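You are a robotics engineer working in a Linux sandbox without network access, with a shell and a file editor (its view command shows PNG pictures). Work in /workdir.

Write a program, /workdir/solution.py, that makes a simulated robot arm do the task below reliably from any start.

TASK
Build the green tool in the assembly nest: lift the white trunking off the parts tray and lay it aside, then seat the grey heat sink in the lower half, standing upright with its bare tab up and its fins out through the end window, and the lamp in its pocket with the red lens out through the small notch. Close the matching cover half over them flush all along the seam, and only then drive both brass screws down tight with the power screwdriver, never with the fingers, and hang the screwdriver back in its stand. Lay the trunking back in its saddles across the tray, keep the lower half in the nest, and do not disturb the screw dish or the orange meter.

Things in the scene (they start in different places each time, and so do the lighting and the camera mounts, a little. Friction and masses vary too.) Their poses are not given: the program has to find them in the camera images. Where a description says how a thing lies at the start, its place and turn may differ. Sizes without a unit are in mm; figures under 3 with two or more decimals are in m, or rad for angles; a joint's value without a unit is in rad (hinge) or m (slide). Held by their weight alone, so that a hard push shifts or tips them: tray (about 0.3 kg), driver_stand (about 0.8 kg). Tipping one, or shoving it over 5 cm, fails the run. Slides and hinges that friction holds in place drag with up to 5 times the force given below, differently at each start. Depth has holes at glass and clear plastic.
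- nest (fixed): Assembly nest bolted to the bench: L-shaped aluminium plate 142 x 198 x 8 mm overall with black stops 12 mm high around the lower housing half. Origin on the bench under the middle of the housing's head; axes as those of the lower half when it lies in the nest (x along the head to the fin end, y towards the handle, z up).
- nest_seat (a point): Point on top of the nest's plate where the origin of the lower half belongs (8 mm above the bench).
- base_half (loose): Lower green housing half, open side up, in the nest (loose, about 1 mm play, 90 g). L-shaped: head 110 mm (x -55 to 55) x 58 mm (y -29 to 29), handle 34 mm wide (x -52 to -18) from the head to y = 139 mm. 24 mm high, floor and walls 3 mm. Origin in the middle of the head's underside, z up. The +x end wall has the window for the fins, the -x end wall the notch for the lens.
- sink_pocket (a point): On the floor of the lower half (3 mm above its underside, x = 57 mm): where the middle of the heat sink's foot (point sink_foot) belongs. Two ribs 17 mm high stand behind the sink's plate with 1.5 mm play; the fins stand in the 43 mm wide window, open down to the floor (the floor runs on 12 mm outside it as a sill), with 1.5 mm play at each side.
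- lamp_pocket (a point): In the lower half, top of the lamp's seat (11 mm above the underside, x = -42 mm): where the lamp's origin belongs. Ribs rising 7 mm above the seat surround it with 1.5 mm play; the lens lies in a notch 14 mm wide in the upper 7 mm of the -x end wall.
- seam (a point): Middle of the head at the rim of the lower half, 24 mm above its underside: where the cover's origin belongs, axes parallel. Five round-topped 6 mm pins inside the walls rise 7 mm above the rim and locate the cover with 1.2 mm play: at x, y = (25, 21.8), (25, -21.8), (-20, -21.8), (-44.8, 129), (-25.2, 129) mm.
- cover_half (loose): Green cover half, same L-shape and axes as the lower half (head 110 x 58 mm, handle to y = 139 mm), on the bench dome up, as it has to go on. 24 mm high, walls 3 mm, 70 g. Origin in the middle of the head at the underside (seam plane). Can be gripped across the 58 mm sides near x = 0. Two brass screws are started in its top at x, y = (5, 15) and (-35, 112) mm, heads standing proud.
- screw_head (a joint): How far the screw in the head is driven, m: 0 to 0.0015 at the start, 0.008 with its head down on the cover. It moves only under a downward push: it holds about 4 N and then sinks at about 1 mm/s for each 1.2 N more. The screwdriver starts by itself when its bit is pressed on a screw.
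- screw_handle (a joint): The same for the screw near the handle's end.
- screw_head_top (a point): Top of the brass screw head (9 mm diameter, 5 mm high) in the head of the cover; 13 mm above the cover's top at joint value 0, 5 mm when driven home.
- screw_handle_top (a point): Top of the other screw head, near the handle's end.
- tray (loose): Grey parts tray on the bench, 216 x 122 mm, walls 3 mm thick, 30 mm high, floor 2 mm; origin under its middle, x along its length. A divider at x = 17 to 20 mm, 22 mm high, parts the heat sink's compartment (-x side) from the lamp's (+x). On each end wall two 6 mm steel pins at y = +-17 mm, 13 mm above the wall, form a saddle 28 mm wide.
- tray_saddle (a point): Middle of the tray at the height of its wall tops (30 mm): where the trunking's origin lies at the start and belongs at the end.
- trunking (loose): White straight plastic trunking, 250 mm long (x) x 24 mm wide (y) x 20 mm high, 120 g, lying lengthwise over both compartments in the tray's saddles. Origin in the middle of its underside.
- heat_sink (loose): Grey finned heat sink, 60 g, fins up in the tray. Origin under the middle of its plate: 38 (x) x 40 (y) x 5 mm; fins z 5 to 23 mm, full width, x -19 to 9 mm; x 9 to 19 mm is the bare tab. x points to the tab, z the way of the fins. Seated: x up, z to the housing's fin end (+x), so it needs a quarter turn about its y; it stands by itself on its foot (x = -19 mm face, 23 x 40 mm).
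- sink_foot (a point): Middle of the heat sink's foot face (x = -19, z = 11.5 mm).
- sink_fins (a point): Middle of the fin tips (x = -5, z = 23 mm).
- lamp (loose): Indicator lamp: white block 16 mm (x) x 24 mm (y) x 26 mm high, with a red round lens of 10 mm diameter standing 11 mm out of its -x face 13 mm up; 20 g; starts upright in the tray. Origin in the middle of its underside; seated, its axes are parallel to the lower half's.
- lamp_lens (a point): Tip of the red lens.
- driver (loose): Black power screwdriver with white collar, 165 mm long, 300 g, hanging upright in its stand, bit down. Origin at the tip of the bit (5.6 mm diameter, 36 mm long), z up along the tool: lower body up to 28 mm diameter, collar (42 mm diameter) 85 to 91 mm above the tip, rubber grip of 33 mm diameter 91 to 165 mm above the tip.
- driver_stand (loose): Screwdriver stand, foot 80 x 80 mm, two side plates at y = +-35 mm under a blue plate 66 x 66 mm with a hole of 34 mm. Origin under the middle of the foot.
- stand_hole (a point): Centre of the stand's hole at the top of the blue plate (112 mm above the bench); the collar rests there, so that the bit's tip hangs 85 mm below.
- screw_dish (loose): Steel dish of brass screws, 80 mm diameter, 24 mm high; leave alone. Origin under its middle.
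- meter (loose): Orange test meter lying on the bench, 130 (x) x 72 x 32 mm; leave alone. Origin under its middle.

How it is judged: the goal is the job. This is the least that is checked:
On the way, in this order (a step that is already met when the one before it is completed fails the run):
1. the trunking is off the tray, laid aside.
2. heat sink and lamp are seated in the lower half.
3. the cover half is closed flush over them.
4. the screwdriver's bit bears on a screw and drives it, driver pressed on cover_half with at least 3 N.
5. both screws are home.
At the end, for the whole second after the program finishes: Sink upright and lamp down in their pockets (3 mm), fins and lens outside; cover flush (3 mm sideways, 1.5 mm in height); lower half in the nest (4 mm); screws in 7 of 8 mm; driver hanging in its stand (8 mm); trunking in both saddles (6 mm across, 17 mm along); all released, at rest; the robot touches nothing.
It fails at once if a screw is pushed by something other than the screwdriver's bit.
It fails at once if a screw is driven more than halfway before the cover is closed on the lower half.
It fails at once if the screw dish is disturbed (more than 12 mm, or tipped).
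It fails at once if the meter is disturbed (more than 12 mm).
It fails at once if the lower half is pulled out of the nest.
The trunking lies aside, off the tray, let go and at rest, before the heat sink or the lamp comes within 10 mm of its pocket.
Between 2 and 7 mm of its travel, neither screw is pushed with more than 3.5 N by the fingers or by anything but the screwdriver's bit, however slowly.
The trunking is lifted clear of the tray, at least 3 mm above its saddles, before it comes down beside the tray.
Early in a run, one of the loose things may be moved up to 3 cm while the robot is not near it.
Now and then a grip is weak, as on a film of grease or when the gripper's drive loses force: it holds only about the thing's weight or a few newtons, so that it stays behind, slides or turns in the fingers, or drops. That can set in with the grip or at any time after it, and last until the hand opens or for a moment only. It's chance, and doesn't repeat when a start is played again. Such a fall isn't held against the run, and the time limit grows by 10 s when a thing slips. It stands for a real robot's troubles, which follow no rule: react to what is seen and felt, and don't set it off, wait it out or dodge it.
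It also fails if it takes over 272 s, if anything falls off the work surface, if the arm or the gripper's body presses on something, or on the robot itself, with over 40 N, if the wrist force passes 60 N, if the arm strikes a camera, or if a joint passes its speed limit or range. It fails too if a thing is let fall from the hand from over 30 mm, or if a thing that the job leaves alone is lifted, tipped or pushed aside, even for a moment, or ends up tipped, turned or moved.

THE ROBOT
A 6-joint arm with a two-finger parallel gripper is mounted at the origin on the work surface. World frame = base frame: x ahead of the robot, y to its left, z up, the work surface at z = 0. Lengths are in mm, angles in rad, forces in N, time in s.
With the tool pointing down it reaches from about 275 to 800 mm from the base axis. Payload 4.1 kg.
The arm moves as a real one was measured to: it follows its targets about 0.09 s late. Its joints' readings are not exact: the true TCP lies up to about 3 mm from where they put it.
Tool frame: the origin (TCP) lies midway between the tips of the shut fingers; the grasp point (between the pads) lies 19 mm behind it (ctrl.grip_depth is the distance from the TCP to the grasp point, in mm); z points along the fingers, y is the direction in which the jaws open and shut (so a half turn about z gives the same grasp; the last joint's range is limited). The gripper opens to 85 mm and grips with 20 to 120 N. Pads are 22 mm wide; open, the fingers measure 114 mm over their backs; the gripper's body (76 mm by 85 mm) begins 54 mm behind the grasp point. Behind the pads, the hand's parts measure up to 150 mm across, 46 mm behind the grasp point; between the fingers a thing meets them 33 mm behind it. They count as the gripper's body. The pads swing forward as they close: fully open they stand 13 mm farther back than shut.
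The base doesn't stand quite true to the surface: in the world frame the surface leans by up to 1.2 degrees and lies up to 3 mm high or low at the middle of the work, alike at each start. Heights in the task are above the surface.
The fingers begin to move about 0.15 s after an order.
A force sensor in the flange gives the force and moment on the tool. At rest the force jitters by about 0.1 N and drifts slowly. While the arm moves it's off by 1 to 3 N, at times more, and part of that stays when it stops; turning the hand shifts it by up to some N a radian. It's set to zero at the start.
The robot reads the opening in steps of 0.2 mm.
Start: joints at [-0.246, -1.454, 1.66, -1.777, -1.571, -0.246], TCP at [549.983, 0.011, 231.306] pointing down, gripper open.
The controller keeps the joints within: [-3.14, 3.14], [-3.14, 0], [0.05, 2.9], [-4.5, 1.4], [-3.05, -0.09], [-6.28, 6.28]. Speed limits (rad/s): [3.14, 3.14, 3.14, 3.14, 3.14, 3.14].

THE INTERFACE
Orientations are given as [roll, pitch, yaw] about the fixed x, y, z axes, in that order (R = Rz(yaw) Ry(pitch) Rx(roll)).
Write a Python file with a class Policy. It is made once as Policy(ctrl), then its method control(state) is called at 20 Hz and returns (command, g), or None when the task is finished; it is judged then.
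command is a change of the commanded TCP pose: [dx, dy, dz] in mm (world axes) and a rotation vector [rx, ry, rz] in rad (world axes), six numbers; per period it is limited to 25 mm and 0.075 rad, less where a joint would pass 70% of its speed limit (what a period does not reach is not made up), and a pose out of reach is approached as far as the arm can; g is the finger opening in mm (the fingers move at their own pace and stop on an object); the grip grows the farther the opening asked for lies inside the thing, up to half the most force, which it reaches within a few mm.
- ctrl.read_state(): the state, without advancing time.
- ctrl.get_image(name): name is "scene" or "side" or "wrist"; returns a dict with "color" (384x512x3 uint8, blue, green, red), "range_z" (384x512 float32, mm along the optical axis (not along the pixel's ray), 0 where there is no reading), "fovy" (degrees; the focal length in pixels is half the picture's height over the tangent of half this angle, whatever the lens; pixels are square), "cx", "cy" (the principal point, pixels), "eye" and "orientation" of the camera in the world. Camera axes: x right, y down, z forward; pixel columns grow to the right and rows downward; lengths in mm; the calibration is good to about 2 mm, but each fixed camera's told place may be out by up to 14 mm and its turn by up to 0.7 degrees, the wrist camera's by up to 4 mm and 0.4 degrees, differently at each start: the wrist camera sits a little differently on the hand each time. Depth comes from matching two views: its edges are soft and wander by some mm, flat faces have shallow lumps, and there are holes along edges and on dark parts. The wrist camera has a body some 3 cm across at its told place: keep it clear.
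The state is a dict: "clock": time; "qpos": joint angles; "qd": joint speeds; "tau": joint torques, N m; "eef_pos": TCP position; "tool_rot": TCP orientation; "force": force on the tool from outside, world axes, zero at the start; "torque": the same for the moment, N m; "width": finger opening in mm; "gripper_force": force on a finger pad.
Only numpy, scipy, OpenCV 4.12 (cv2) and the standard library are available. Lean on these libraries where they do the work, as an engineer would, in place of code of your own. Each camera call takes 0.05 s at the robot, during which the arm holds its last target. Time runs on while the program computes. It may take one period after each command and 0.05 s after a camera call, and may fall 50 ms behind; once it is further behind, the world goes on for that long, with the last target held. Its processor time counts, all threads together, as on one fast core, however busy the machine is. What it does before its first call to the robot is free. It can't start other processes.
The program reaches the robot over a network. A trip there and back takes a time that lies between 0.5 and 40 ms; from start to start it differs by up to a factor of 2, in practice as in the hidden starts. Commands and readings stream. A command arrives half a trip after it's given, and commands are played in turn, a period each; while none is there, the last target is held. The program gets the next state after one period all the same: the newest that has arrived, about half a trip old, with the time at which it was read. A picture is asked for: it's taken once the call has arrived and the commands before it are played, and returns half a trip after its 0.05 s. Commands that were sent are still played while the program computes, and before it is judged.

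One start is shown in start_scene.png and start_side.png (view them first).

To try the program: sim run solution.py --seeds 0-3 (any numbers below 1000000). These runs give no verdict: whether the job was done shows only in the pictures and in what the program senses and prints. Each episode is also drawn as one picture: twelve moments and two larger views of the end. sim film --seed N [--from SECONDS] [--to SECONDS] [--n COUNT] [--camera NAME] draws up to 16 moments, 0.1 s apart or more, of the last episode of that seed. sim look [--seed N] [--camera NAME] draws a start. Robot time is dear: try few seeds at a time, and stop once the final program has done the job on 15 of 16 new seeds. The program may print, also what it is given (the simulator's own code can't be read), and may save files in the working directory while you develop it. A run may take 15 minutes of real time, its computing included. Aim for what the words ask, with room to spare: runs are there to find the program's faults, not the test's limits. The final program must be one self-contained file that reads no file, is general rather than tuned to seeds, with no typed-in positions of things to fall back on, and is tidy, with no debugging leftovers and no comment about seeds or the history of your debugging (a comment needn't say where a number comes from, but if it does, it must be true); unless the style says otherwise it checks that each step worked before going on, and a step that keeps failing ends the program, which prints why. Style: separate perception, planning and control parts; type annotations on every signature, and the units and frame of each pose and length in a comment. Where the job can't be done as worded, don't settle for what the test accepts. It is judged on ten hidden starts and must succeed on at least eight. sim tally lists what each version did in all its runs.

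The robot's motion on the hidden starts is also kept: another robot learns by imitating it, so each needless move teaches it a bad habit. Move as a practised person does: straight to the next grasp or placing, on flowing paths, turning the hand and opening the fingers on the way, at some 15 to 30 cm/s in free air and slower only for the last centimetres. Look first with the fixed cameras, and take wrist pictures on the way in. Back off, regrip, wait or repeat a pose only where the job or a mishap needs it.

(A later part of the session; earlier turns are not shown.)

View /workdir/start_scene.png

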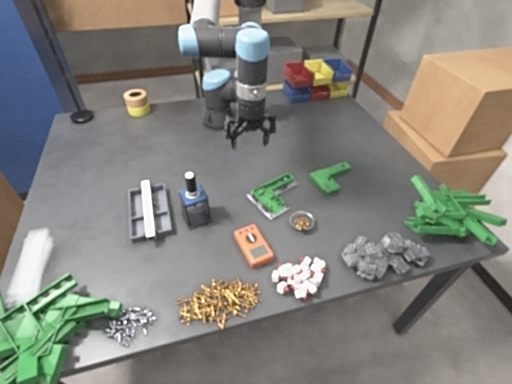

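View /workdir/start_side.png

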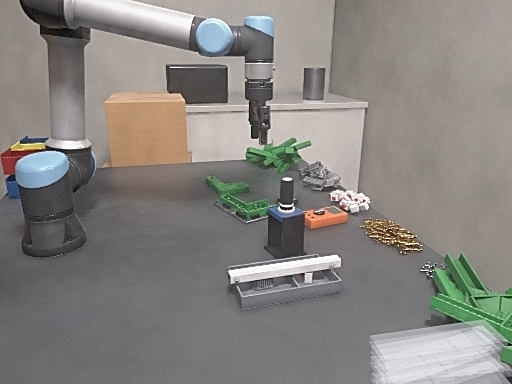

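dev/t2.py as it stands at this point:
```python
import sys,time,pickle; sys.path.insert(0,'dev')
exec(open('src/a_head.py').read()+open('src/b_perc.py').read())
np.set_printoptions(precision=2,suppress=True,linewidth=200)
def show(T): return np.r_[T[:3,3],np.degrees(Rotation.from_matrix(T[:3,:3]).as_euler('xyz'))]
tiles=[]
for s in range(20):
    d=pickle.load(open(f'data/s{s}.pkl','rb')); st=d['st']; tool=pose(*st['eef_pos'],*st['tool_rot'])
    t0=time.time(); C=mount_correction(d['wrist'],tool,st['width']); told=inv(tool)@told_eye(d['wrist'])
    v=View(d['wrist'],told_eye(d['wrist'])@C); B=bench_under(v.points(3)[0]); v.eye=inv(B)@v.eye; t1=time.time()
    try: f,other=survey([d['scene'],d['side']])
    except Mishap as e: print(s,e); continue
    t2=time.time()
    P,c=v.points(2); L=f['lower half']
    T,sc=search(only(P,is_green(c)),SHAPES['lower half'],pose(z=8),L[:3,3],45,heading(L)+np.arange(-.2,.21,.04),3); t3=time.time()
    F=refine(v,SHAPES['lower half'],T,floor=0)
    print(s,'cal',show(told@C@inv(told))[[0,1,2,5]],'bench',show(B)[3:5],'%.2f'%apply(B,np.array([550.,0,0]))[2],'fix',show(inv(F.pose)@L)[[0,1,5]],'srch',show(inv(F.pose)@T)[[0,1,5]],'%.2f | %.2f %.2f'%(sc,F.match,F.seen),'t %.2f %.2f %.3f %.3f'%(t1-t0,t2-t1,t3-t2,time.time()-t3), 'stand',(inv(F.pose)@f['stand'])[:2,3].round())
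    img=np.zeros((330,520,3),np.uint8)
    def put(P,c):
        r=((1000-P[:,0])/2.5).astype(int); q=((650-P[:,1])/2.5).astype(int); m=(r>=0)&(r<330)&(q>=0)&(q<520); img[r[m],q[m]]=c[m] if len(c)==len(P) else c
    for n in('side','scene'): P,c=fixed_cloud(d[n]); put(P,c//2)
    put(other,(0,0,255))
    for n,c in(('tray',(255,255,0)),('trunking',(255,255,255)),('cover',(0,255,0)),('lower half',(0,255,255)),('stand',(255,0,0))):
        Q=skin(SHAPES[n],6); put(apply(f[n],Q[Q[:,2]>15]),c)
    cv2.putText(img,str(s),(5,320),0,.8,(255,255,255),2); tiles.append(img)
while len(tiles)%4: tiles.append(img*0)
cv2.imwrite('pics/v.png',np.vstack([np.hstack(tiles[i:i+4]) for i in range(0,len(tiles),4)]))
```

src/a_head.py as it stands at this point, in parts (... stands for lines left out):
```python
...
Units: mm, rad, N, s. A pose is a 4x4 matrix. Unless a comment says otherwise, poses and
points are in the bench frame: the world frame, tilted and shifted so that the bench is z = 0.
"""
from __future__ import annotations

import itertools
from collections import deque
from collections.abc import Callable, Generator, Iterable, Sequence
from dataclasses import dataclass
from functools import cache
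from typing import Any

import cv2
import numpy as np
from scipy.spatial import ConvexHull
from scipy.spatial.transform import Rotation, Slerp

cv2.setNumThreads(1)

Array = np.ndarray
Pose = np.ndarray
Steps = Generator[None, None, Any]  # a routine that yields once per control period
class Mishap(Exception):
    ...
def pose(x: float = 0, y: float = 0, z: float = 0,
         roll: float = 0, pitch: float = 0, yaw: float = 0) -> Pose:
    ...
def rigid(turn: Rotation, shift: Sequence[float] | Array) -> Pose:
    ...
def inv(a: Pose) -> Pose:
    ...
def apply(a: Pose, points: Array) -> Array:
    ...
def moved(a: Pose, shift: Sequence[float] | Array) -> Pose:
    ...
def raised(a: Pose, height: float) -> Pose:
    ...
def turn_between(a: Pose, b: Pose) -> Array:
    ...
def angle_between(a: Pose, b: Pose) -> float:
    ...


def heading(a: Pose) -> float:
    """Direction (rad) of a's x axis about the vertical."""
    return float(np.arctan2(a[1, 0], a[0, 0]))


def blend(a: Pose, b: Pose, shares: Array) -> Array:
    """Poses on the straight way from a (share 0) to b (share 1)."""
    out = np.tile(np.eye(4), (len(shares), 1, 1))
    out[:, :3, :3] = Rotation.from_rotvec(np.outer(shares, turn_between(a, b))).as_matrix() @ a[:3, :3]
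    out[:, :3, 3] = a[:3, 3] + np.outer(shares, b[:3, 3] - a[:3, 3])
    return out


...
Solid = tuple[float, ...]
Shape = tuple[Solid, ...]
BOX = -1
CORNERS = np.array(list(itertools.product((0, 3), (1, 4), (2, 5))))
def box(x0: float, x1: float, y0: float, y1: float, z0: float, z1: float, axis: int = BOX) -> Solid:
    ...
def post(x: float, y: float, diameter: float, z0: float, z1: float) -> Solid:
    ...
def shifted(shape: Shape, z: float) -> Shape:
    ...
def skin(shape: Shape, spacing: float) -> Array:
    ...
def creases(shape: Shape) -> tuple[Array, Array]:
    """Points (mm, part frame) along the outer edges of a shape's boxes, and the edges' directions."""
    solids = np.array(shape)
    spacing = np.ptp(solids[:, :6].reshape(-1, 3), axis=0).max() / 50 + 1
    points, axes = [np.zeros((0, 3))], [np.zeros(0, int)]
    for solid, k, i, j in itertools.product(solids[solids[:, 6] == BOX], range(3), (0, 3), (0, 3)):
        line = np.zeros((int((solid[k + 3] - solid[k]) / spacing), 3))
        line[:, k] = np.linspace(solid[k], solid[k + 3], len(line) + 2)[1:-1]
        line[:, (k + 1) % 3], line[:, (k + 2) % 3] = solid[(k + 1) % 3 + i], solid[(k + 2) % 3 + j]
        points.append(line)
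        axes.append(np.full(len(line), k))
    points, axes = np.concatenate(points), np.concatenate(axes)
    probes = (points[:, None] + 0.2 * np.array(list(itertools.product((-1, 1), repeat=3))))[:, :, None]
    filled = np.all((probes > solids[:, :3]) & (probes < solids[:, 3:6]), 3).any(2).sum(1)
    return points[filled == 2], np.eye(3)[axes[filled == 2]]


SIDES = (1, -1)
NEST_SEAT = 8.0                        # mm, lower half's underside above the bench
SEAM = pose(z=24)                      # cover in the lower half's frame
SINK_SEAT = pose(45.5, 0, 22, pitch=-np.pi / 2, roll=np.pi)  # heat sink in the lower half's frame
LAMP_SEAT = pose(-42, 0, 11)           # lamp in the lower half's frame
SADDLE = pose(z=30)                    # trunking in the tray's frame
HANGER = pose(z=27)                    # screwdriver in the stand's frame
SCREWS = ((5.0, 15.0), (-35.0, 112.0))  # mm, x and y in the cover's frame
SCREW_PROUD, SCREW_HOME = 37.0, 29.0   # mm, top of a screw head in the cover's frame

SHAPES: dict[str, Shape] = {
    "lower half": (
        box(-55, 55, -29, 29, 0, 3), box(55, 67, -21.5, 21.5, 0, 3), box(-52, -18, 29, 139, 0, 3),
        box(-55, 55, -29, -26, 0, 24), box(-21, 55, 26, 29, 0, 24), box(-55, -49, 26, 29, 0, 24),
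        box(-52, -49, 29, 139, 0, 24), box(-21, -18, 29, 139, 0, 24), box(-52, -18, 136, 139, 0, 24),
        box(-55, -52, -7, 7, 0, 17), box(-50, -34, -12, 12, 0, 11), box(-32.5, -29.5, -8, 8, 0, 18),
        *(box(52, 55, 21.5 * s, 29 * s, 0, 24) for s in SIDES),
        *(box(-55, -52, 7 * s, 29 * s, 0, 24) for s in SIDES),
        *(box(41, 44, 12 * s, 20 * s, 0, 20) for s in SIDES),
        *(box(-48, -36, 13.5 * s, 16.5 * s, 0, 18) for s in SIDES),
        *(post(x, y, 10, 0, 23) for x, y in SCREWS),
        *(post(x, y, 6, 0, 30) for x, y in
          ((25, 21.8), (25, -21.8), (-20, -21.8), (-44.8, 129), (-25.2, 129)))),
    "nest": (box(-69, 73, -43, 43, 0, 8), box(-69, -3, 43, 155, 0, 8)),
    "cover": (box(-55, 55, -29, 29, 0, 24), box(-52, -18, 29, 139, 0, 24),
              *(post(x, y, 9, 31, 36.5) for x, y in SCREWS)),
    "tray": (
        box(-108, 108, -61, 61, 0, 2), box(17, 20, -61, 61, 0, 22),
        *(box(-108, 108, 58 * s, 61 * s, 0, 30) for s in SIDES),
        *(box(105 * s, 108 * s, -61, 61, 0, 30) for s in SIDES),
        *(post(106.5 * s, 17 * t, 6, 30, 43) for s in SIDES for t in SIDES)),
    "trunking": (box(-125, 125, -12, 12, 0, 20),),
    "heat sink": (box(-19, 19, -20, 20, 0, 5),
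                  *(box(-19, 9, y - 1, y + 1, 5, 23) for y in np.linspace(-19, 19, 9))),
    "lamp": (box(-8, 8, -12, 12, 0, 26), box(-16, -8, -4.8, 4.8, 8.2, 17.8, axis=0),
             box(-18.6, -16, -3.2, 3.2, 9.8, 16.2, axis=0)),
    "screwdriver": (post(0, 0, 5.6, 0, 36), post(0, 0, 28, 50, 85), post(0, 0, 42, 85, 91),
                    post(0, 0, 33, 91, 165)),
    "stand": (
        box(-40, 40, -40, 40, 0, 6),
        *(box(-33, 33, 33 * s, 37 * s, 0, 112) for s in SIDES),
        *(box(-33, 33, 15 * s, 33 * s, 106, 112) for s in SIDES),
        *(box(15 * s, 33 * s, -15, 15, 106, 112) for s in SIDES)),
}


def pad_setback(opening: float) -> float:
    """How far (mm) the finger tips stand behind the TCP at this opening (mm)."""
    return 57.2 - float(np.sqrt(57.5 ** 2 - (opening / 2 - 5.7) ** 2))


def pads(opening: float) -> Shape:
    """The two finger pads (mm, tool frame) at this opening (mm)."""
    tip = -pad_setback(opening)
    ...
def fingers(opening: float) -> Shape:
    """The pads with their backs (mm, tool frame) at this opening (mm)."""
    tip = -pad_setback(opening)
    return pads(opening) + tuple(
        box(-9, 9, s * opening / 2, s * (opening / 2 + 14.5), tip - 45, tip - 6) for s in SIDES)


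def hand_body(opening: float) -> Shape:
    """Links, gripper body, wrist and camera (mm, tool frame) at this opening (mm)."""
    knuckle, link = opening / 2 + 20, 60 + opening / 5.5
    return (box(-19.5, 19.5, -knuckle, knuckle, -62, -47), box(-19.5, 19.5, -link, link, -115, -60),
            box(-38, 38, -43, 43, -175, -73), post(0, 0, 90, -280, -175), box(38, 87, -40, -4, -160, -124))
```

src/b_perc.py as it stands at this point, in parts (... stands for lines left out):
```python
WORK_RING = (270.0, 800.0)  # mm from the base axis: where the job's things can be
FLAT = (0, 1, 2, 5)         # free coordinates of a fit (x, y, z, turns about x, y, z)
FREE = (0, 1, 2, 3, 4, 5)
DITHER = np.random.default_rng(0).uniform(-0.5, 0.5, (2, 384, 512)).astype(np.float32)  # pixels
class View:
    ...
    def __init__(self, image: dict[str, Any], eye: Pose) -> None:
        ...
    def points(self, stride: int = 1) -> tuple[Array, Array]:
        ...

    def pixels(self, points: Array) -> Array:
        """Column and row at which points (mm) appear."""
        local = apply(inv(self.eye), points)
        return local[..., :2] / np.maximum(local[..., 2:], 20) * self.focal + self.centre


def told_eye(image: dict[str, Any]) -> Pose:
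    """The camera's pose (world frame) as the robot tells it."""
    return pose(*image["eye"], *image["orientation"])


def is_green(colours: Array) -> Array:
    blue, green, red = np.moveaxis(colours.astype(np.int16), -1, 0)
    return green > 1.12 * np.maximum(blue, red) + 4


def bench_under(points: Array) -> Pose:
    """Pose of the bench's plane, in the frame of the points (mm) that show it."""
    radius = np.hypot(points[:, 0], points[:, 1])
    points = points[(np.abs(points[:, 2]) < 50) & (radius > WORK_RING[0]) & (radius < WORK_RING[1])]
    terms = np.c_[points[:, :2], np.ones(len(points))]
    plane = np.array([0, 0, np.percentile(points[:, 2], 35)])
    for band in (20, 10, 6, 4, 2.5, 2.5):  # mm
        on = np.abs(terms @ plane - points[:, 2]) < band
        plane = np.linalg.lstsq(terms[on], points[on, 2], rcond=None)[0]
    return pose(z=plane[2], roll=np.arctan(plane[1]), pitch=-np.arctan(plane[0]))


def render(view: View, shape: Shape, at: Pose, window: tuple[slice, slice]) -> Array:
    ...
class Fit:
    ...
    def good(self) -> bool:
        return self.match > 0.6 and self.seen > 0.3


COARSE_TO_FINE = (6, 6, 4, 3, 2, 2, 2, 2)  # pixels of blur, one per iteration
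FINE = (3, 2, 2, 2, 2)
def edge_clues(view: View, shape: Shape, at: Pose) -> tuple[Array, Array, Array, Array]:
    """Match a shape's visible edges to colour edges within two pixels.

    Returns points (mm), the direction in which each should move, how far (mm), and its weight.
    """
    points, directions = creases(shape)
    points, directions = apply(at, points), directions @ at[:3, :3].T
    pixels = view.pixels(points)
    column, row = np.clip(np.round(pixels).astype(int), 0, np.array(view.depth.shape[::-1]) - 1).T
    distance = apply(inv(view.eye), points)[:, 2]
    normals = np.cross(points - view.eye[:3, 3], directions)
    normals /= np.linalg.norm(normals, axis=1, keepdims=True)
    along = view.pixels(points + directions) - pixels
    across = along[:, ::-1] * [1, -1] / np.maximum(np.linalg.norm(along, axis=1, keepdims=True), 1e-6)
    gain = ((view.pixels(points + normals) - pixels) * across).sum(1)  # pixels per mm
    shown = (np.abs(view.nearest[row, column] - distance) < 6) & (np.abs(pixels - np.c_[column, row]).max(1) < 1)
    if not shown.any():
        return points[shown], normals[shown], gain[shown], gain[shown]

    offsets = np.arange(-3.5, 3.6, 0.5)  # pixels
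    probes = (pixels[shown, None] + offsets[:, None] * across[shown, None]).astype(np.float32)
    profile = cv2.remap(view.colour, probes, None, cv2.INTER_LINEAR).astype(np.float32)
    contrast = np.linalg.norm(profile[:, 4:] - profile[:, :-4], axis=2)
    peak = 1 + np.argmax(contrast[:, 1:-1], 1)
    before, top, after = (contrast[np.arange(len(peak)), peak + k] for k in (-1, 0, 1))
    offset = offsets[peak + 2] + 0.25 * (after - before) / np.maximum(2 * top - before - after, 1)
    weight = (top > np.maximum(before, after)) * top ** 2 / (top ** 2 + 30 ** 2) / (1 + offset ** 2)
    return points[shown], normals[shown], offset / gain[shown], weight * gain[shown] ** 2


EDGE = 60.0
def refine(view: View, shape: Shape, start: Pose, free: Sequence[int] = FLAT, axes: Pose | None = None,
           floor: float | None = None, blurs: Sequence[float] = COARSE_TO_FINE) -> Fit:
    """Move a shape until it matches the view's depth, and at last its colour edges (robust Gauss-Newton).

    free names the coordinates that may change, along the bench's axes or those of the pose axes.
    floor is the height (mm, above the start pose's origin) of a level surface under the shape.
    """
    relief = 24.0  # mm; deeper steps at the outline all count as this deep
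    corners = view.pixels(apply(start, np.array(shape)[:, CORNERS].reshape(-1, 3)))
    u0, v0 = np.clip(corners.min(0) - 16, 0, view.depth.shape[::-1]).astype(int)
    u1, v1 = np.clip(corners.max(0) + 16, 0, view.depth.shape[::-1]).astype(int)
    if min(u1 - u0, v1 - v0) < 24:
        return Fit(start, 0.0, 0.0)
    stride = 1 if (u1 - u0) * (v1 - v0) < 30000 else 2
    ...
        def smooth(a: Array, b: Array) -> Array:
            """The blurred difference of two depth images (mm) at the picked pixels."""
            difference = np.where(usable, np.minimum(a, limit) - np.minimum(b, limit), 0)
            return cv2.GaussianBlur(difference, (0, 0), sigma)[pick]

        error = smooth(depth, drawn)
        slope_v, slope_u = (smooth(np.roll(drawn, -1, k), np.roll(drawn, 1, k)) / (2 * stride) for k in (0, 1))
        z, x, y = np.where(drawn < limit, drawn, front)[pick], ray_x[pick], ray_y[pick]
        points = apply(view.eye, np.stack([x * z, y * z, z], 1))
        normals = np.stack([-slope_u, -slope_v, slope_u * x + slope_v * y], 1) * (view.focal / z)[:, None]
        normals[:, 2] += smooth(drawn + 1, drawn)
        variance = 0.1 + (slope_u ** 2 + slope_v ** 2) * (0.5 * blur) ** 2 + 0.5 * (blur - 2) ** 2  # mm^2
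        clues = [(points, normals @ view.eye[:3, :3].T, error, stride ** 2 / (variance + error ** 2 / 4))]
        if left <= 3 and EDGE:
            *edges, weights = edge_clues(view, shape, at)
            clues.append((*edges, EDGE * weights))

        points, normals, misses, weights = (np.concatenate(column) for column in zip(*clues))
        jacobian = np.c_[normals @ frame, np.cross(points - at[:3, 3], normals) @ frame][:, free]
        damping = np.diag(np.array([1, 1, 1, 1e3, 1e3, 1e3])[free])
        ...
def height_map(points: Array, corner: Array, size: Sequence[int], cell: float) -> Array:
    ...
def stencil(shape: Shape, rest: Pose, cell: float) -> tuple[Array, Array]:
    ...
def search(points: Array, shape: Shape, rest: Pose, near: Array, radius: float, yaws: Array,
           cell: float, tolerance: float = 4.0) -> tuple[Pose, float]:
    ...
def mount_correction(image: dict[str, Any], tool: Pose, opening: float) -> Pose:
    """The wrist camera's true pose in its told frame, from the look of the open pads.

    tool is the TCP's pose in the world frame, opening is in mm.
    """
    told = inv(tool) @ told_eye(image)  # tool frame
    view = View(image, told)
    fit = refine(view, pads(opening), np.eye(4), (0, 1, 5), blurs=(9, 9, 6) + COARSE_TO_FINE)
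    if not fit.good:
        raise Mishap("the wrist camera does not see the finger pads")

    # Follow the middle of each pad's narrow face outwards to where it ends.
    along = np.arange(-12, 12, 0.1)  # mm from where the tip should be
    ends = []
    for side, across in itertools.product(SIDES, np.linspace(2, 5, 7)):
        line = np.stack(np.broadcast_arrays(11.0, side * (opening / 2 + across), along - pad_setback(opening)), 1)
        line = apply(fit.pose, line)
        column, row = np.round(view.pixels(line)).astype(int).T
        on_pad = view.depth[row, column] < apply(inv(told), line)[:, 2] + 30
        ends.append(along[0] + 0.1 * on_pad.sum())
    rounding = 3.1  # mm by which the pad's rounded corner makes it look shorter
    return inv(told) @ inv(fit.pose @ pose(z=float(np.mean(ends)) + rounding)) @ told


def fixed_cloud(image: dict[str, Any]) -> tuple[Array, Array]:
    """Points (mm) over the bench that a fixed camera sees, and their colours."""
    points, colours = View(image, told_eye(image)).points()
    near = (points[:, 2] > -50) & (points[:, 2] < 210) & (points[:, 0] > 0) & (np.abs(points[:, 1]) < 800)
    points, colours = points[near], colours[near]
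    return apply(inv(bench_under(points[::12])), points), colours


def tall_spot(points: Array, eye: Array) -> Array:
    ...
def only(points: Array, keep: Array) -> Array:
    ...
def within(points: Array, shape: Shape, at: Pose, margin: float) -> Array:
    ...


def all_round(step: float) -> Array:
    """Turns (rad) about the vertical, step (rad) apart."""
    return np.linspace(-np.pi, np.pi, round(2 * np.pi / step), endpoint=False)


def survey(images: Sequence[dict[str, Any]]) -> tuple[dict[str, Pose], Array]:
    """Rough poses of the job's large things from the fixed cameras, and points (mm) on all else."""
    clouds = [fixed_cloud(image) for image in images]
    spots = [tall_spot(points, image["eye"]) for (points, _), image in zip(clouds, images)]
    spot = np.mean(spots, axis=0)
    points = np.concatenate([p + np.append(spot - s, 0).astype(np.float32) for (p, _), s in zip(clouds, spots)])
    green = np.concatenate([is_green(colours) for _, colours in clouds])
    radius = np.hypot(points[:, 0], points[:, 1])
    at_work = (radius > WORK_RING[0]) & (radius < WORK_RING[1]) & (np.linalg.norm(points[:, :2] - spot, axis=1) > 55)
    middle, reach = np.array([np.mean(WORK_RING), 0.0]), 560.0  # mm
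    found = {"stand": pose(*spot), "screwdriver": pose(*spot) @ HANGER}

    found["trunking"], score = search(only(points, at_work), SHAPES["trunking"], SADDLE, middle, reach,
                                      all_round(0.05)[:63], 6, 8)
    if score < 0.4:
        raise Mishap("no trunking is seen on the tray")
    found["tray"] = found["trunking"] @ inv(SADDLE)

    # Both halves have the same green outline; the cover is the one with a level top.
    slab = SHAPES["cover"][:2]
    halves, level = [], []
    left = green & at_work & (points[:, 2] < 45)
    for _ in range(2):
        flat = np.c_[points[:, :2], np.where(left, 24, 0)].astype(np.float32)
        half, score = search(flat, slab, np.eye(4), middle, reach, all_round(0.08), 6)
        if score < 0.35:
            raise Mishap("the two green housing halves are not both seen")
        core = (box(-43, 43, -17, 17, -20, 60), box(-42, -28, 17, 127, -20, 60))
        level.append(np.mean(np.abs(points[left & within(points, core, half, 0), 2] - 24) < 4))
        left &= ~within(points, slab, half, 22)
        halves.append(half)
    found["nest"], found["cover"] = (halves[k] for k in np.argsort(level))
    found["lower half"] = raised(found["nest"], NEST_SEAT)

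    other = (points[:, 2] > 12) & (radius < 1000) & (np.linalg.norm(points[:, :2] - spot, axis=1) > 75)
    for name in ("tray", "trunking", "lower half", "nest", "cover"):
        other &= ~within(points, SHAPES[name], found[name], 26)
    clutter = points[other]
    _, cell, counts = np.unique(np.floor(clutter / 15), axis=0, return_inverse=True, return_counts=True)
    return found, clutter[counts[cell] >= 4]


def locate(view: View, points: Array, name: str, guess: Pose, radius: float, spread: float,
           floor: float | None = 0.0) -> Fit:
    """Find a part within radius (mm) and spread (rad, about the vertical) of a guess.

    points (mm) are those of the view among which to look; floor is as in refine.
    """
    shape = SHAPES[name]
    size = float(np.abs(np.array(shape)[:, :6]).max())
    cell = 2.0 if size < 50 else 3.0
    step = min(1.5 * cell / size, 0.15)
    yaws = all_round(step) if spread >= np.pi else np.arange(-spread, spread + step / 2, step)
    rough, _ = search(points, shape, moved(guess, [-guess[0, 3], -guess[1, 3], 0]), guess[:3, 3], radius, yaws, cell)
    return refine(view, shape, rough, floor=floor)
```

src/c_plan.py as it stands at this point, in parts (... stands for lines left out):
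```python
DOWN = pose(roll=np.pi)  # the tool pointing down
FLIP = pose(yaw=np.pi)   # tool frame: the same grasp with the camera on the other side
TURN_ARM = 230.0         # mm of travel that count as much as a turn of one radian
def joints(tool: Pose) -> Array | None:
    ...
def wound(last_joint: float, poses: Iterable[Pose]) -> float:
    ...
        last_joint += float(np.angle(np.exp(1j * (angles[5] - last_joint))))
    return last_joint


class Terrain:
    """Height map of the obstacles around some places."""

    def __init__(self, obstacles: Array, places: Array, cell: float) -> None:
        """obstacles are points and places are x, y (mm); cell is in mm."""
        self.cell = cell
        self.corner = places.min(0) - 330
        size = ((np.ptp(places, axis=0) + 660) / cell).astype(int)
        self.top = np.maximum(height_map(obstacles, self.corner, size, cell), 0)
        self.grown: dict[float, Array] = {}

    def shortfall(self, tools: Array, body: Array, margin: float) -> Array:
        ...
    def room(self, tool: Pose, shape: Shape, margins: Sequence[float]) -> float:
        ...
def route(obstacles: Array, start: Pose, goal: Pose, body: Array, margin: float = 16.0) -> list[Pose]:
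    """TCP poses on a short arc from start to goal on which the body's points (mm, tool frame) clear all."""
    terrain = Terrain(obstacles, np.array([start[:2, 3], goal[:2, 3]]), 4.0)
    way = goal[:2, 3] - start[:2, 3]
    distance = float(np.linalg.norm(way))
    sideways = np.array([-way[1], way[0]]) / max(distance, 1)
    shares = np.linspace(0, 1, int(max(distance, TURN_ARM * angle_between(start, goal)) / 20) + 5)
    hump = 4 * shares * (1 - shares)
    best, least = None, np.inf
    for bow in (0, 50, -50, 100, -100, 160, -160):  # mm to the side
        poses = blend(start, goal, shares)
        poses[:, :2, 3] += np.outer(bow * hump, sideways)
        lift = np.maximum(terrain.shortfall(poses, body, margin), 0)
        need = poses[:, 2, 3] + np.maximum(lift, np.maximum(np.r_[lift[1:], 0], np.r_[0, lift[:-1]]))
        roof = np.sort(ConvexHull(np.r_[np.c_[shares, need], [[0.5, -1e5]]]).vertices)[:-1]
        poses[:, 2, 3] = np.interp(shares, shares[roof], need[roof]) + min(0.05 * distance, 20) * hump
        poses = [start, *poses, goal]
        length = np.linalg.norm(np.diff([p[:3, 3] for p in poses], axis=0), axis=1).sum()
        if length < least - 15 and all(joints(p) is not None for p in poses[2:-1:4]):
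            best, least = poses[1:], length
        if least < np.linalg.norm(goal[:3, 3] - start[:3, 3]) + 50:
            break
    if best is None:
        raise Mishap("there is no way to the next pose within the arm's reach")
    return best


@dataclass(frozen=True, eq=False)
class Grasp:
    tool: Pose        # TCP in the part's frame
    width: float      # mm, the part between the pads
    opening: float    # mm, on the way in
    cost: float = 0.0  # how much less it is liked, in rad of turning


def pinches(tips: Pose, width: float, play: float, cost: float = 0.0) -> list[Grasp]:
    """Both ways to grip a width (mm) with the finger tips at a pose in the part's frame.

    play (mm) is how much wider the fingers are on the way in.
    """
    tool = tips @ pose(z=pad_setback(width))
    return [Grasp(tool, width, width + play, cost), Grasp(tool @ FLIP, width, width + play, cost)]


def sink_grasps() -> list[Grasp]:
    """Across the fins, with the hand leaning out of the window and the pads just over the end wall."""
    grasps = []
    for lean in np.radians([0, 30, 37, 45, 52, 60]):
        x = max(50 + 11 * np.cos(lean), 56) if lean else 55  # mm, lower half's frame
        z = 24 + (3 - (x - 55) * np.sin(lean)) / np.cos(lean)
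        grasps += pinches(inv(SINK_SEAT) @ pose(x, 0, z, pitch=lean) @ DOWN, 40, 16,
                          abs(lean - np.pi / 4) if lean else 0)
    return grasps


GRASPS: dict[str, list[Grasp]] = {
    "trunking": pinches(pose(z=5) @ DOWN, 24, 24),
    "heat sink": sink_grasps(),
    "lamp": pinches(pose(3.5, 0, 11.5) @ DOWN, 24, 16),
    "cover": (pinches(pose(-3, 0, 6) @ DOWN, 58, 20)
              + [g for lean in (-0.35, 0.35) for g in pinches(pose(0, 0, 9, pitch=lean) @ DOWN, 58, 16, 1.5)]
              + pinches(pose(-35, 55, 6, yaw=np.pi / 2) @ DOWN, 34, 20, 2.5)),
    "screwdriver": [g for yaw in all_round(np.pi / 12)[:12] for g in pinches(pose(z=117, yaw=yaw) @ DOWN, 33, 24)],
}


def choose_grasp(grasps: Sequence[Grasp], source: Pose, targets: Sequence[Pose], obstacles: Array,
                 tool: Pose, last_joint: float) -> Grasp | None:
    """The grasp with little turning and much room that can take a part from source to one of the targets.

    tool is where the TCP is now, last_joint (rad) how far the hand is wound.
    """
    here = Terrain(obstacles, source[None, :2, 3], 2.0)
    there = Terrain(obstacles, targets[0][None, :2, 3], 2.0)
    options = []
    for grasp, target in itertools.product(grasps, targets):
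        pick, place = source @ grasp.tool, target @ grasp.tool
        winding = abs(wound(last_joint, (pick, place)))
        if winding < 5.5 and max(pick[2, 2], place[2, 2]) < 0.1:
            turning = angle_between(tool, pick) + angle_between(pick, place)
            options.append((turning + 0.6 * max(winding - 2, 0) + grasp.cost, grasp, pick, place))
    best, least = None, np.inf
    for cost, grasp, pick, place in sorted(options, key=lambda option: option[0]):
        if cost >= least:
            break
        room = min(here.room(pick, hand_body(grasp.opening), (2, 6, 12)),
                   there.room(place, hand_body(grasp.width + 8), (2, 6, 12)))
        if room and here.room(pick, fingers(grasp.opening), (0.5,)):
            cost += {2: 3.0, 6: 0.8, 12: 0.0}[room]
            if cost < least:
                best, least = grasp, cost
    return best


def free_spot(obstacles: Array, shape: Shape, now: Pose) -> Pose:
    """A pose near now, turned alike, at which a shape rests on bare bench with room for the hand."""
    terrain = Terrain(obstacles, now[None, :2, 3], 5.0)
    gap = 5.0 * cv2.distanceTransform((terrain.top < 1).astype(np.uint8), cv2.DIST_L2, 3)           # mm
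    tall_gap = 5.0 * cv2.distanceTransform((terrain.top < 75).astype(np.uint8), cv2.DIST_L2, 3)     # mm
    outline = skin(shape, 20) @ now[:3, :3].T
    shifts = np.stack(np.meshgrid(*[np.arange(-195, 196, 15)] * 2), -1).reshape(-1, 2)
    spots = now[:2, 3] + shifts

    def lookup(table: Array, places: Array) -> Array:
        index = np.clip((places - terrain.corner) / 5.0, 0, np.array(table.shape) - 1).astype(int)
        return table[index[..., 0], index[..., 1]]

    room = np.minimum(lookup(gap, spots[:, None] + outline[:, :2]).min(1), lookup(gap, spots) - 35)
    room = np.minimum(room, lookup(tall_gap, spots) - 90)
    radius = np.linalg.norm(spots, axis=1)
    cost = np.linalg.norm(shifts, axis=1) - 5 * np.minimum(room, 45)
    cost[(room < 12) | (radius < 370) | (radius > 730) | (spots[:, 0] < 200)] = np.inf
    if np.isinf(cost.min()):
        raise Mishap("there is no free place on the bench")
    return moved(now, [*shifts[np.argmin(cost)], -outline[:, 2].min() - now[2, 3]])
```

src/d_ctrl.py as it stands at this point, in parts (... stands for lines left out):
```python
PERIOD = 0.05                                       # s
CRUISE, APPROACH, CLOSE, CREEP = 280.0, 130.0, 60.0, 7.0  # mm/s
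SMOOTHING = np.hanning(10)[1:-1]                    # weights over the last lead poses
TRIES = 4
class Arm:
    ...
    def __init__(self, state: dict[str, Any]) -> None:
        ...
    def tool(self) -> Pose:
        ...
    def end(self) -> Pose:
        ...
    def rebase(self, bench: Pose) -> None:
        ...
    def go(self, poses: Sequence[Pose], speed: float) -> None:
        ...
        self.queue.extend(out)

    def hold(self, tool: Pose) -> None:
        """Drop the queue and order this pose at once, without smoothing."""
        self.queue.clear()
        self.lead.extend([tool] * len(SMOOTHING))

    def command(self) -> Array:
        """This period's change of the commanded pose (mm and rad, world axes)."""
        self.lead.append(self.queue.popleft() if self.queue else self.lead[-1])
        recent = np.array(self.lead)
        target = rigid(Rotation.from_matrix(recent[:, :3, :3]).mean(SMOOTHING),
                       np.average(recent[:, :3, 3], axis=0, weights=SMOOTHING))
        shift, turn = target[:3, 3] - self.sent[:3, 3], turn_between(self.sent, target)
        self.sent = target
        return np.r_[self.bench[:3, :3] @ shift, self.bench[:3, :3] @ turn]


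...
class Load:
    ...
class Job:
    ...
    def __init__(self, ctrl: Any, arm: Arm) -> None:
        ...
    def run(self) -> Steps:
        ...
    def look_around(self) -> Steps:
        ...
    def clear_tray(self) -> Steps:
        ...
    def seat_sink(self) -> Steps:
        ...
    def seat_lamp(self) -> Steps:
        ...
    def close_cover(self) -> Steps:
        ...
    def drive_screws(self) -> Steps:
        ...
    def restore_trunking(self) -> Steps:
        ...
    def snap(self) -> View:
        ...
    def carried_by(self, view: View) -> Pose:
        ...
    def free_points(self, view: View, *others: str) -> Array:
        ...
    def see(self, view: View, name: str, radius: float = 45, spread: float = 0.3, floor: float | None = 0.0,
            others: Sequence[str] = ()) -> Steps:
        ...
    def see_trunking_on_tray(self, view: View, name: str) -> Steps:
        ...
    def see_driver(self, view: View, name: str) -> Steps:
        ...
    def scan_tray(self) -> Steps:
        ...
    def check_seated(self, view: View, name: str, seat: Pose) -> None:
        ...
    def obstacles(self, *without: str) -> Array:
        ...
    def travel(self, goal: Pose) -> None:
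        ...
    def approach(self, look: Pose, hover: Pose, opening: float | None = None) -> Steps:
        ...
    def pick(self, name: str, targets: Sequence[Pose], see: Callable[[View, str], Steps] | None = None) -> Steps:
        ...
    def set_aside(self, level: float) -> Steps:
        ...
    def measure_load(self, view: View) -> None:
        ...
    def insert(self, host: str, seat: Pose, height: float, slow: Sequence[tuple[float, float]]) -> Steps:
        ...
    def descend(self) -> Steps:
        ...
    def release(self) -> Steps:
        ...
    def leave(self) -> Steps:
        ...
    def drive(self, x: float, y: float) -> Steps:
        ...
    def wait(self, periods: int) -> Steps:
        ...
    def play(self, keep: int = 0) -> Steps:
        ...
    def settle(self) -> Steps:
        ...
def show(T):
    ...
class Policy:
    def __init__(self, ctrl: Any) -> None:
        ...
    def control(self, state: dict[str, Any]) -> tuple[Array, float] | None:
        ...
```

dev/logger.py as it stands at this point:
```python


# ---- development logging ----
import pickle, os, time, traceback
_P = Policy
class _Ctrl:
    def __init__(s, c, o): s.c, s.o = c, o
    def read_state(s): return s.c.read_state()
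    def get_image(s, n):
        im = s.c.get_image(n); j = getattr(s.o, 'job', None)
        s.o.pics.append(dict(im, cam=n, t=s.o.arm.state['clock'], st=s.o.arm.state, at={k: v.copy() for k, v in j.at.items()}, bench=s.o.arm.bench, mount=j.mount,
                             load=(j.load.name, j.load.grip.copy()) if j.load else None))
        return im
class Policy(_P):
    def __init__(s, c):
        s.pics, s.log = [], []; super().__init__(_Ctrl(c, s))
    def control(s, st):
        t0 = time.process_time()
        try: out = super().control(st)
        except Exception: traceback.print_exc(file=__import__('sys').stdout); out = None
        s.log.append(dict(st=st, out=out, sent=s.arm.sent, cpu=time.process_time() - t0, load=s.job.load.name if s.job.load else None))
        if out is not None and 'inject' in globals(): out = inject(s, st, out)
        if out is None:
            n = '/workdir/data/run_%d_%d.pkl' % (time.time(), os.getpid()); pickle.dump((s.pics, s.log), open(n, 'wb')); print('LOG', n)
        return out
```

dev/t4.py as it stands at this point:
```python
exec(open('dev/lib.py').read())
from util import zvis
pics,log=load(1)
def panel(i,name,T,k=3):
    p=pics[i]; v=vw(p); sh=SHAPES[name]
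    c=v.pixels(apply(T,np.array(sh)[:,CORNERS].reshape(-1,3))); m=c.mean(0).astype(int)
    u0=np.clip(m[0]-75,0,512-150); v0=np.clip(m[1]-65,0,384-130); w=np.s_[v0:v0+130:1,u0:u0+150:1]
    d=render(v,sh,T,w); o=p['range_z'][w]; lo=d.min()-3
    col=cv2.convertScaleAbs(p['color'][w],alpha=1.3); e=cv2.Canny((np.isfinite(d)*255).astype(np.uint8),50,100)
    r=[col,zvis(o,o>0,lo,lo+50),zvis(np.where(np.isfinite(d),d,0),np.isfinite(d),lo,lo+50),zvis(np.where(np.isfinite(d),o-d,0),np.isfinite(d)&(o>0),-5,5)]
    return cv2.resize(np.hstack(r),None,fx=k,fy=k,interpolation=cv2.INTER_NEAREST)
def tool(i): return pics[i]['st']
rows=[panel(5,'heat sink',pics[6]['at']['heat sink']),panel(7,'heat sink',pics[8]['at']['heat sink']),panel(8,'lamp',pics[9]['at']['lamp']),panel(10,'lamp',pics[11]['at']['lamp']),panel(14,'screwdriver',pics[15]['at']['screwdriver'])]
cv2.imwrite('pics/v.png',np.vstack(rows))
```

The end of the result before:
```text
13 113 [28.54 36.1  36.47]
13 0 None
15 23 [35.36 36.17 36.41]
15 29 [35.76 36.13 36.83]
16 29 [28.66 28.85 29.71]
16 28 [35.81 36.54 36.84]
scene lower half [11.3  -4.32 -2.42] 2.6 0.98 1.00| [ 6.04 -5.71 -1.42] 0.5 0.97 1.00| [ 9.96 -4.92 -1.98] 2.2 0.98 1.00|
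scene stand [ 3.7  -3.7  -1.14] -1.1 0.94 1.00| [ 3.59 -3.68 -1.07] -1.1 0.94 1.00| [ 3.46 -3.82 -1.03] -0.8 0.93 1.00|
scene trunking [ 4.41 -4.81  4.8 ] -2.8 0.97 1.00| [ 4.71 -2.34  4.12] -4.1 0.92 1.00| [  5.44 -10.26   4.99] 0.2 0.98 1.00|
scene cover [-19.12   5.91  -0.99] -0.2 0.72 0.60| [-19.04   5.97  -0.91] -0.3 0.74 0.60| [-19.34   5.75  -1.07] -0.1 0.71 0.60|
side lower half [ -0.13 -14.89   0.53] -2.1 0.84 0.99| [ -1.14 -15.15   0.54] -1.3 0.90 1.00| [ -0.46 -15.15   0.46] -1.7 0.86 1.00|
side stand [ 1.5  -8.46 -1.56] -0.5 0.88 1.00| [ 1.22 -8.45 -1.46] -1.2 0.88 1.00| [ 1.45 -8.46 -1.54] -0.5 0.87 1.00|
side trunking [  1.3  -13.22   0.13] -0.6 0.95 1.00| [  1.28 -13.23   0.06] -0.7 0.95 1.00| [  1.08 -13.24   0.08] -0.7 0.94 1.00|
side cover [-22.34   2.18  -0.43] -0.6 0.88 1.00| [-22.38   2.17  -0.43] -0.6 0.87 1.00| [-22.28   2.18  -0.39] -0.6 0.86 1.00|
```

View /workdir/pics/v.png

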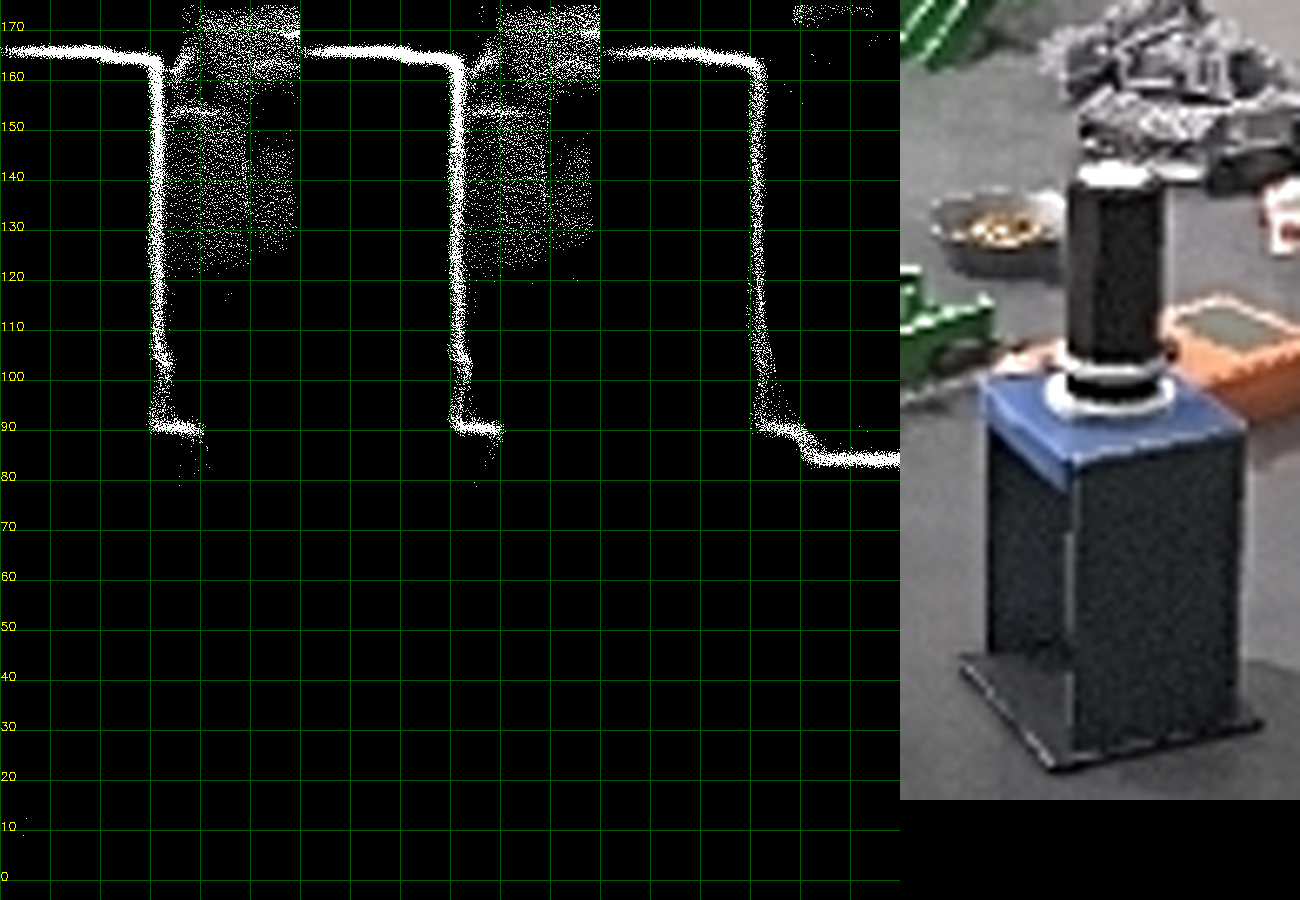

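```bash
cd /workdir; python3 - <<'E'
p='src/a_head.py'; s=open(p).read()
s=s.replace("from scipy.spatial import ConvexHull","from scipy.spatial import ConvexHull, cKDTree")
s=s.replace("from collections.abc import Callable, Generator","from collections.abc import Callable, Generator")
s=s.replace('''    "screwdriver": (post(0, 0, 5.6, 0, 36), post(0, 0, 28, 50, 85), post(0, 0, 42, 85, 91),
                    post(0, 0, 33, 91, 165)),''','''    "screwdriver": (post(0, 0, 5.6, 0, 36), post(0, 0, 18, 36, 50), post(0, 0, 27, 50, 85),
                    post(0, 0, 41, 85, 91), post(0, 0, 31.6, 91, 165), post(0, 0, 34, 100, 104)),''')
s=s.replace("box(-40, 40, -40, 40, 0, 6),","box(-40, 40, -40, 40, 0, 4),")
s=s.replace('''

def pad_setback''','''SHAPES["stand and screwdriver"] = SHAPES["stand"] + shifted(SHAPES["screwdriver"], HANGER[2, 3])


def pad_setback''')
a=s.index('def hand_body')
s=s[:a]+'''def hand_body(opening: float) -> Shape:
    """Links, gripper body, wrist and camera (mm, tool frame) at this opening (mm)."""
    tip = -pad_setback(opening)
    inner, outer, driver = opening / 2 + 14, opening / 2 + 32, 64 + opening / 12
    return (box(-19.5, 19.5, -inner, inner, -80, tip - 45), box(-14, 14, -outer, outer, -95, tip - 45),
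            box(-14, 14, -driver, driver, -125, -85), box(-38, 38, -43, 43, -175, -73),
            post(0, 0, 90, -280, -175), box(38, 87, -40, -4, -160, -124))

'''
s=s.replace('''def blend(''','''def distance(a: Pose, b: Pose) -> float:
    """Distance (mm) between two poses' origins."""
    return float(np.linalg.norm((a - b)[:3, 3]))


def levelled(a: Pose) -> Pose:
    """Pose a, tilted the short way until its steepest axis is vertical."""
    axis = a[:3, np.argmax(np.abs(a[2, :3]))]
    tilt = Rotation.align_vectors([[0, 0, np.sign(axis[2])]], [axis])[0]
    return rigid(tilt * Rotation.from_matrix(a[:3, :3]), a[:3, 3])


def blend(''')
open(p,'w').write(s)

p='src/b_perc.py'; s=open(p).read()
s=s.replace("EDGE = 60.0\n","").replace("if left <= 3 and EDGE:","if left <= 3 and crisp:").replace("EDGE * weights","60 * weights")
s=s.replace("floor: float | None = None, blurs: Sequence[float] = COARSE_TO_FINE) -> Fit:","floor: float | None = None, blurs: Sequence[float] = COARSE_TO_FINE, crisp: bool = True) -> Fit:")
s=s.replace("of a level surface under the shape.\n","of a level surface under the shape.\n    crisp says that the shape's edges are sharp, so that they can be trusted in the colour picture.\n")
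s=s.replace("blurs=(9, 9, 6) + COARSE_TO_FINE)","blurs=(9, 9, 6) + COARSE_TO_FINE, crisp=False)")
s=s.replace("    distance = apply(inv(view.eye), points)[:, 2]","    depth = apply(inv(view.eye), points)[:, 2]").replace("view.nearest[row, column] - distance","view.nearest[row, column] - depth")
s=s.replace("return self.match > 0.6 and self.seen > 0.3","return self.match > 0.75 and self.seen > 0.25")
s=s.replace('''    if not fit.good:
        raise Mishap("the wrist camera does''','''    if fit.match < 0.55:
        raise Mishap("the wrist camera does''')
s=s.replace('''

def told_eye''','''
    def shows(self, points: Array) -> Array:
        """Which points (mm) lie inside the picture."""
        pixels = self.pixels(points)
        return np.all((pixels >= 0) & (pixels < np.array(self.depth.shape[::-1]) - 1), -1)

    def bench(self) -> Pose:
        """The bench's plane as this picture shows it."""
        return bench_under(self.points(5)[0])


def told_eye''')
s=s.replace("    column, row = np.clip(np.round(pixels).astype(int), 0, np.array(view.depth.shape[::-1]) - 1).T\n","    column, row = np.clip(np.round(pixels).astype(int), 0, np.array(view.depth.shape[::-1]) - 1).T\n")
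s=s.replace("& (np.abs(pixels - np.c_[column, row]).max(1) < 1)","& view.shows(points)")
s=s.replace('''    points = points[(np.abs(points[:, 2]) < 50) & (radius > WORK_RING[0]) & (radius < WORK_RING[1])]
''','''    points = points[(np.abs(points[:, 2]) < 50) & (radius > WORK_RING[0]) & (radius < WORK_RING[1])]
    if len(points) < 100:
        raise Mishap("the bench is not in the picture")
''')
s=s.replace("np.percentile(points[:, 2], 35)])\n    for band in (20, 10, 6, 4, 2.5, 2.5):  # mm","np.percentile(points[:, 2], 25)])\n    for band in bands:")
s=s.replace('''def bench_under(points: Array) -> Pose:
    """Pose of the bench's plane, in the frame of the points (mm) that show it."""''','''def bench_under(points: Array, bands: Sequence[float] = (20, 10, 6, 4, 2.5, 2.5)) -> Pose:
    """Pose of the bench's plane in the frame of the points (mm), fitted within narrowing bands (mm)."""''')
s=s.replace("bench_under(self.points(5)[0])","bench_under(self.points(5)[0], (4, 2.5, 1.5, 1.5))")
a=s.index('def fixed_cloud'); b=s.index('def only(')
s=s[:a]+'''def fixed_view(image: dict[str, Any]) -> View:
    """A fixed camera's picture, with its pose corrected by the bench's plane."""
    view = View(image, told_eye(image))
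    view.eye = inv(bench_under(view.points(3)[0])) @ view.eye
    return view


def find_stand(view: View, near: Array, radius: float) -> Fit:
    """The stand with the screwdriver, the tallest thing within radius (mm) of near (mm)."""
    points, _ = view.points()
    reach = np.hypot(points[:, 0], points[:, 1])
    tall = points[(points[:, 2] > 135) & (points[:, 2] < 180) & (reach > WORK_RING[0]) & (reach < WORK_RING[1])
                  & (np.linalg.norm(points[:, :2] - near[:2], axis=1) < radius), :2]
    if len(tall) < 10:
        return Fit(np.eye(4), 0.0, 0.0)
    front = np.median(tall, axis=0)
    spot = front + 13 * (front - view.eye[:2, 3]) / np.linalg.norm(front - view.eye[:2, 3])
    fits = [refine(view, SHAPES["stand and screwdriver"], pose(*spot, yaw=yaw), floor=0, blurs=FINE)
            for yaw in np.arange(4) * np.pi / 4]
    return refine(view, SHAPES["stand and screwdriver"], max(fits, key=lambda fit: fit.match).pose, floor=0)


'''+s[b:]
a=s.index('def survey'); b=s.index('    found["trunking"], score')
s=s[:a]+'''def survey(views: Sequence[View]) -> tuple[dict[str, Pose], Array]:
    """Rough poses of the job's large things from the fixed cameras, and points (mm) on all else.

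    The other views are shifted to agree with the first on where the stand is.
    """
    middle, reach = np.array([np.mean(WORK_RING), 0.0]), 560.0  # mm
    stands = [find_stand(view, middle, reach) for view in views]
    if stands[0].match < 0.5:
        raise Mishap("no screwdriver is seen in its stand")
    spot = stands[0].pose[:2, 3]
    clouds = []
    for view, stand in zip(views, stands):
        if np.linalg.norm(spot - stand.pose[:2, 3]) < 60:
            view.eye = moved(view.eye, [*(spot - stand.pose[:2, 3]), 0])
            clouds.append(view.points())
    points, colours = (np.concatenate(column) for column in zip(*clouds))
    radius = np.hypot(points[:, 0], points[:, 1])
    keep = (points[:, 2] > -30) & (points[:, 2] < 130) & (points[:, 0] > 0) & (radius < 1000)
    points, radius, green = points[keep], radius[keep], is_green(colours[keep])
    at_work = (radius > WORK_RING[0]) & (radius < WORK_RING[1]) & (np.linalg.norm(points[:, :2] - spot, axis=1) > 55)
    found = {"stand": stands[0].pose, "screwdriver": stands[0].pose @ HANGER}

'''+s[b:]
s=s.replace("(points[:, 2] > 12) & (radius < 1000) & (np","(points[:, 2] > 12) & (np")
a=s.index('def locate')
s=s[:a]+'''def locate(view: View, points: Array, name: str, guess: Pose, radius: float = 45.0, spread: float = 0.3,
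           floor: float | None = 0.0) -> Fit:
    """Find a part within radius (mm) and spread (rad, about the vertical) of a guess.

    points (mm) are those of the view among which to look; floor is as in refine.
    """
    shape = SHAPES[name]
    size = float(np.abs(np.array(shape)[:, :6]).max())  # mm
    cell = 2.0 if size < 50 else 3.0
    step = min(1.5 * cell / size, 0.15)
    yaws = all_round(step) if spread >= np.pi else step * np.arange(-round(spread / step), round(spread / step) + 1)
    rough, _ = search(points, shape, moved(guess, [*-guess[:2, 3], 0]), guess[:3, 3], radius, yaws, cell)
    fit = refine(view, shape, rough, floor=floor)
    return fit if label_agrees(view, name, fit.pose) else Fit(fit.pose, 0.0, 0.0)


def label_agrees(view: View, name: str, at: Pose) -> bool:
    """The lamp's shape is the same upside down: check that only its top face shows the red label."""
    if name != "lamp":
        return True
    normals = np.array([[0, 0, 1], [0, 0, -1], [0, 1, 0], [0, -1, 0]], float)
    centres = apply(at, np.array([0, 0, 13]) + normals * [0, 12, 13])
    for centre, normal, labelled in zip(centres, normals @ at[:3, :3].T, (True, False, False, False)):
        sight = view.eye[:3, 3] - centre
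        if view.shows(centre) and normal @ sight > 0.2 * np.linalg.norm(sight):
            column, row = np.round(view.pixels(centre)).astype(int)
            _, green, red = view.colour[row, column].astype(int)
            if abs(view.depth[row, column] - apply(inv(view.eye), centre)[2]) < 6 and (red > 1.15 * green + 6) != labelled:
                return False
    return True


def strangers(view: View, known: dict[str, Pose], tolerance: float, ceiling: float) -> list[Array]:
    """Clumps of points (mm) under ceiling (mm) that stand out from bench and known parts by tolerance (mm)."""
    eye = inv(view.bench()) @ view.eye
    sinking = -(eye[2, 0] * view.ray_x + eye[2, 1] * view.ray_y + eye[2, 2])
    expected = (eye[2, 3] / np.maximum(sinking, 1e-3)).astype(np.float32)
    for name, at in known.items():
        expected = np.minimum(expected, render(view, SHAPES[name], at, np.s_[0:384:1, 0:512:1]))
    points = apply(view.eye, np.stack([view.ray_x, view.ray_y, np.ones_like(view.depth)], -1) * view.depth[..., None])
    odd = (view.depth < cv2.erode(expected, np.ones((5, 5), np.uint8)) - tolerance) & (points[..., 2] < ceiling)
    odd = cv2.morphologyEx((odd & view.known).astype(np.uint8), cv2.MORPH_OPEN, np.ones((3, 3), np.uint8))
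    count, labels = cv2.connectedComponents(cv2.dilate(odd, np.ones((3, 3), np.uint8)))
    clumps = [points[(labels == k) & (odd > 0) & view.solid] for k in range(1, count)]
    return [clump for clump in clumps if len(clump) * (eye[2, 3] / view.focal) ** 2 > 150]


def identify(view: View, name: str, clump: Array) -> tuple[Pose, float]:
    """The pose, however tipped, in which a part best explains a clump of points (mm); its score (at most 1)."""
    shape = SHAPES[name]
    surface = skin(shape, 2)
    tree = cKDTree(surface)
    points = clump[::1 + len(clump) // 150].astype(float)
    middle = points.mean(0)
    bearing = np.radians(cv2.minAreaRect(points[:, :2].astype(np.float32))[2])
    turns = np.concatenate([(Rotation.from_euler("z", bearing + yaw) * Rotation.create_group("O")).as_matrix()
                            for yaw in (0, np.pi / 4)])
    shifts = middle - [0, 0, 5] - turns @ surface.mean(0)
    for _ in range(20):  # iterated closest points, from all these starts at once
        gaps, nearest = tree.query((points - shifts[:, None]) @ turns)
        centres = surface[nearest].mean(1)
        u, _, vt = np.linalg.svd((points - middle).T @ (surface[nearest] - centres[:, None]))
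        u[:, :, 2] *= np.linalg.det(u @ vt)[:, None]
        turns = u @ vt
        shifts = middle - (turns @ centres[..., None])[..., 0]

    best, most, tried = np.eye(4), 0.0, []
    for k in np.argsort(gaps.mean(1)):
        start = rigid(Rotation.from_matrix(turns[k]), shifts[k])
        if len(tried) == 20 or any(angle_between(start, t) < 0.2 and distance(start, t) < 5 for t in tried):
            continue
        tried.append(start)
        fit = refine(view, shape, start, FREE, blurs=(4,) + FINE)
        gap = tree.query(apply(inv(fit.pose), points))[0]
        score = fit.match * min(fit.seen + 0.3, 1) * float(np.mean(np.exp(-(gap / 3) ** 2)))
        if score > most and apply(fit.pose, surface)[:, 2].min() > -7 and label_agrees(view, name, fit.pose):
            best, most = fit.pose, score
    return best, most


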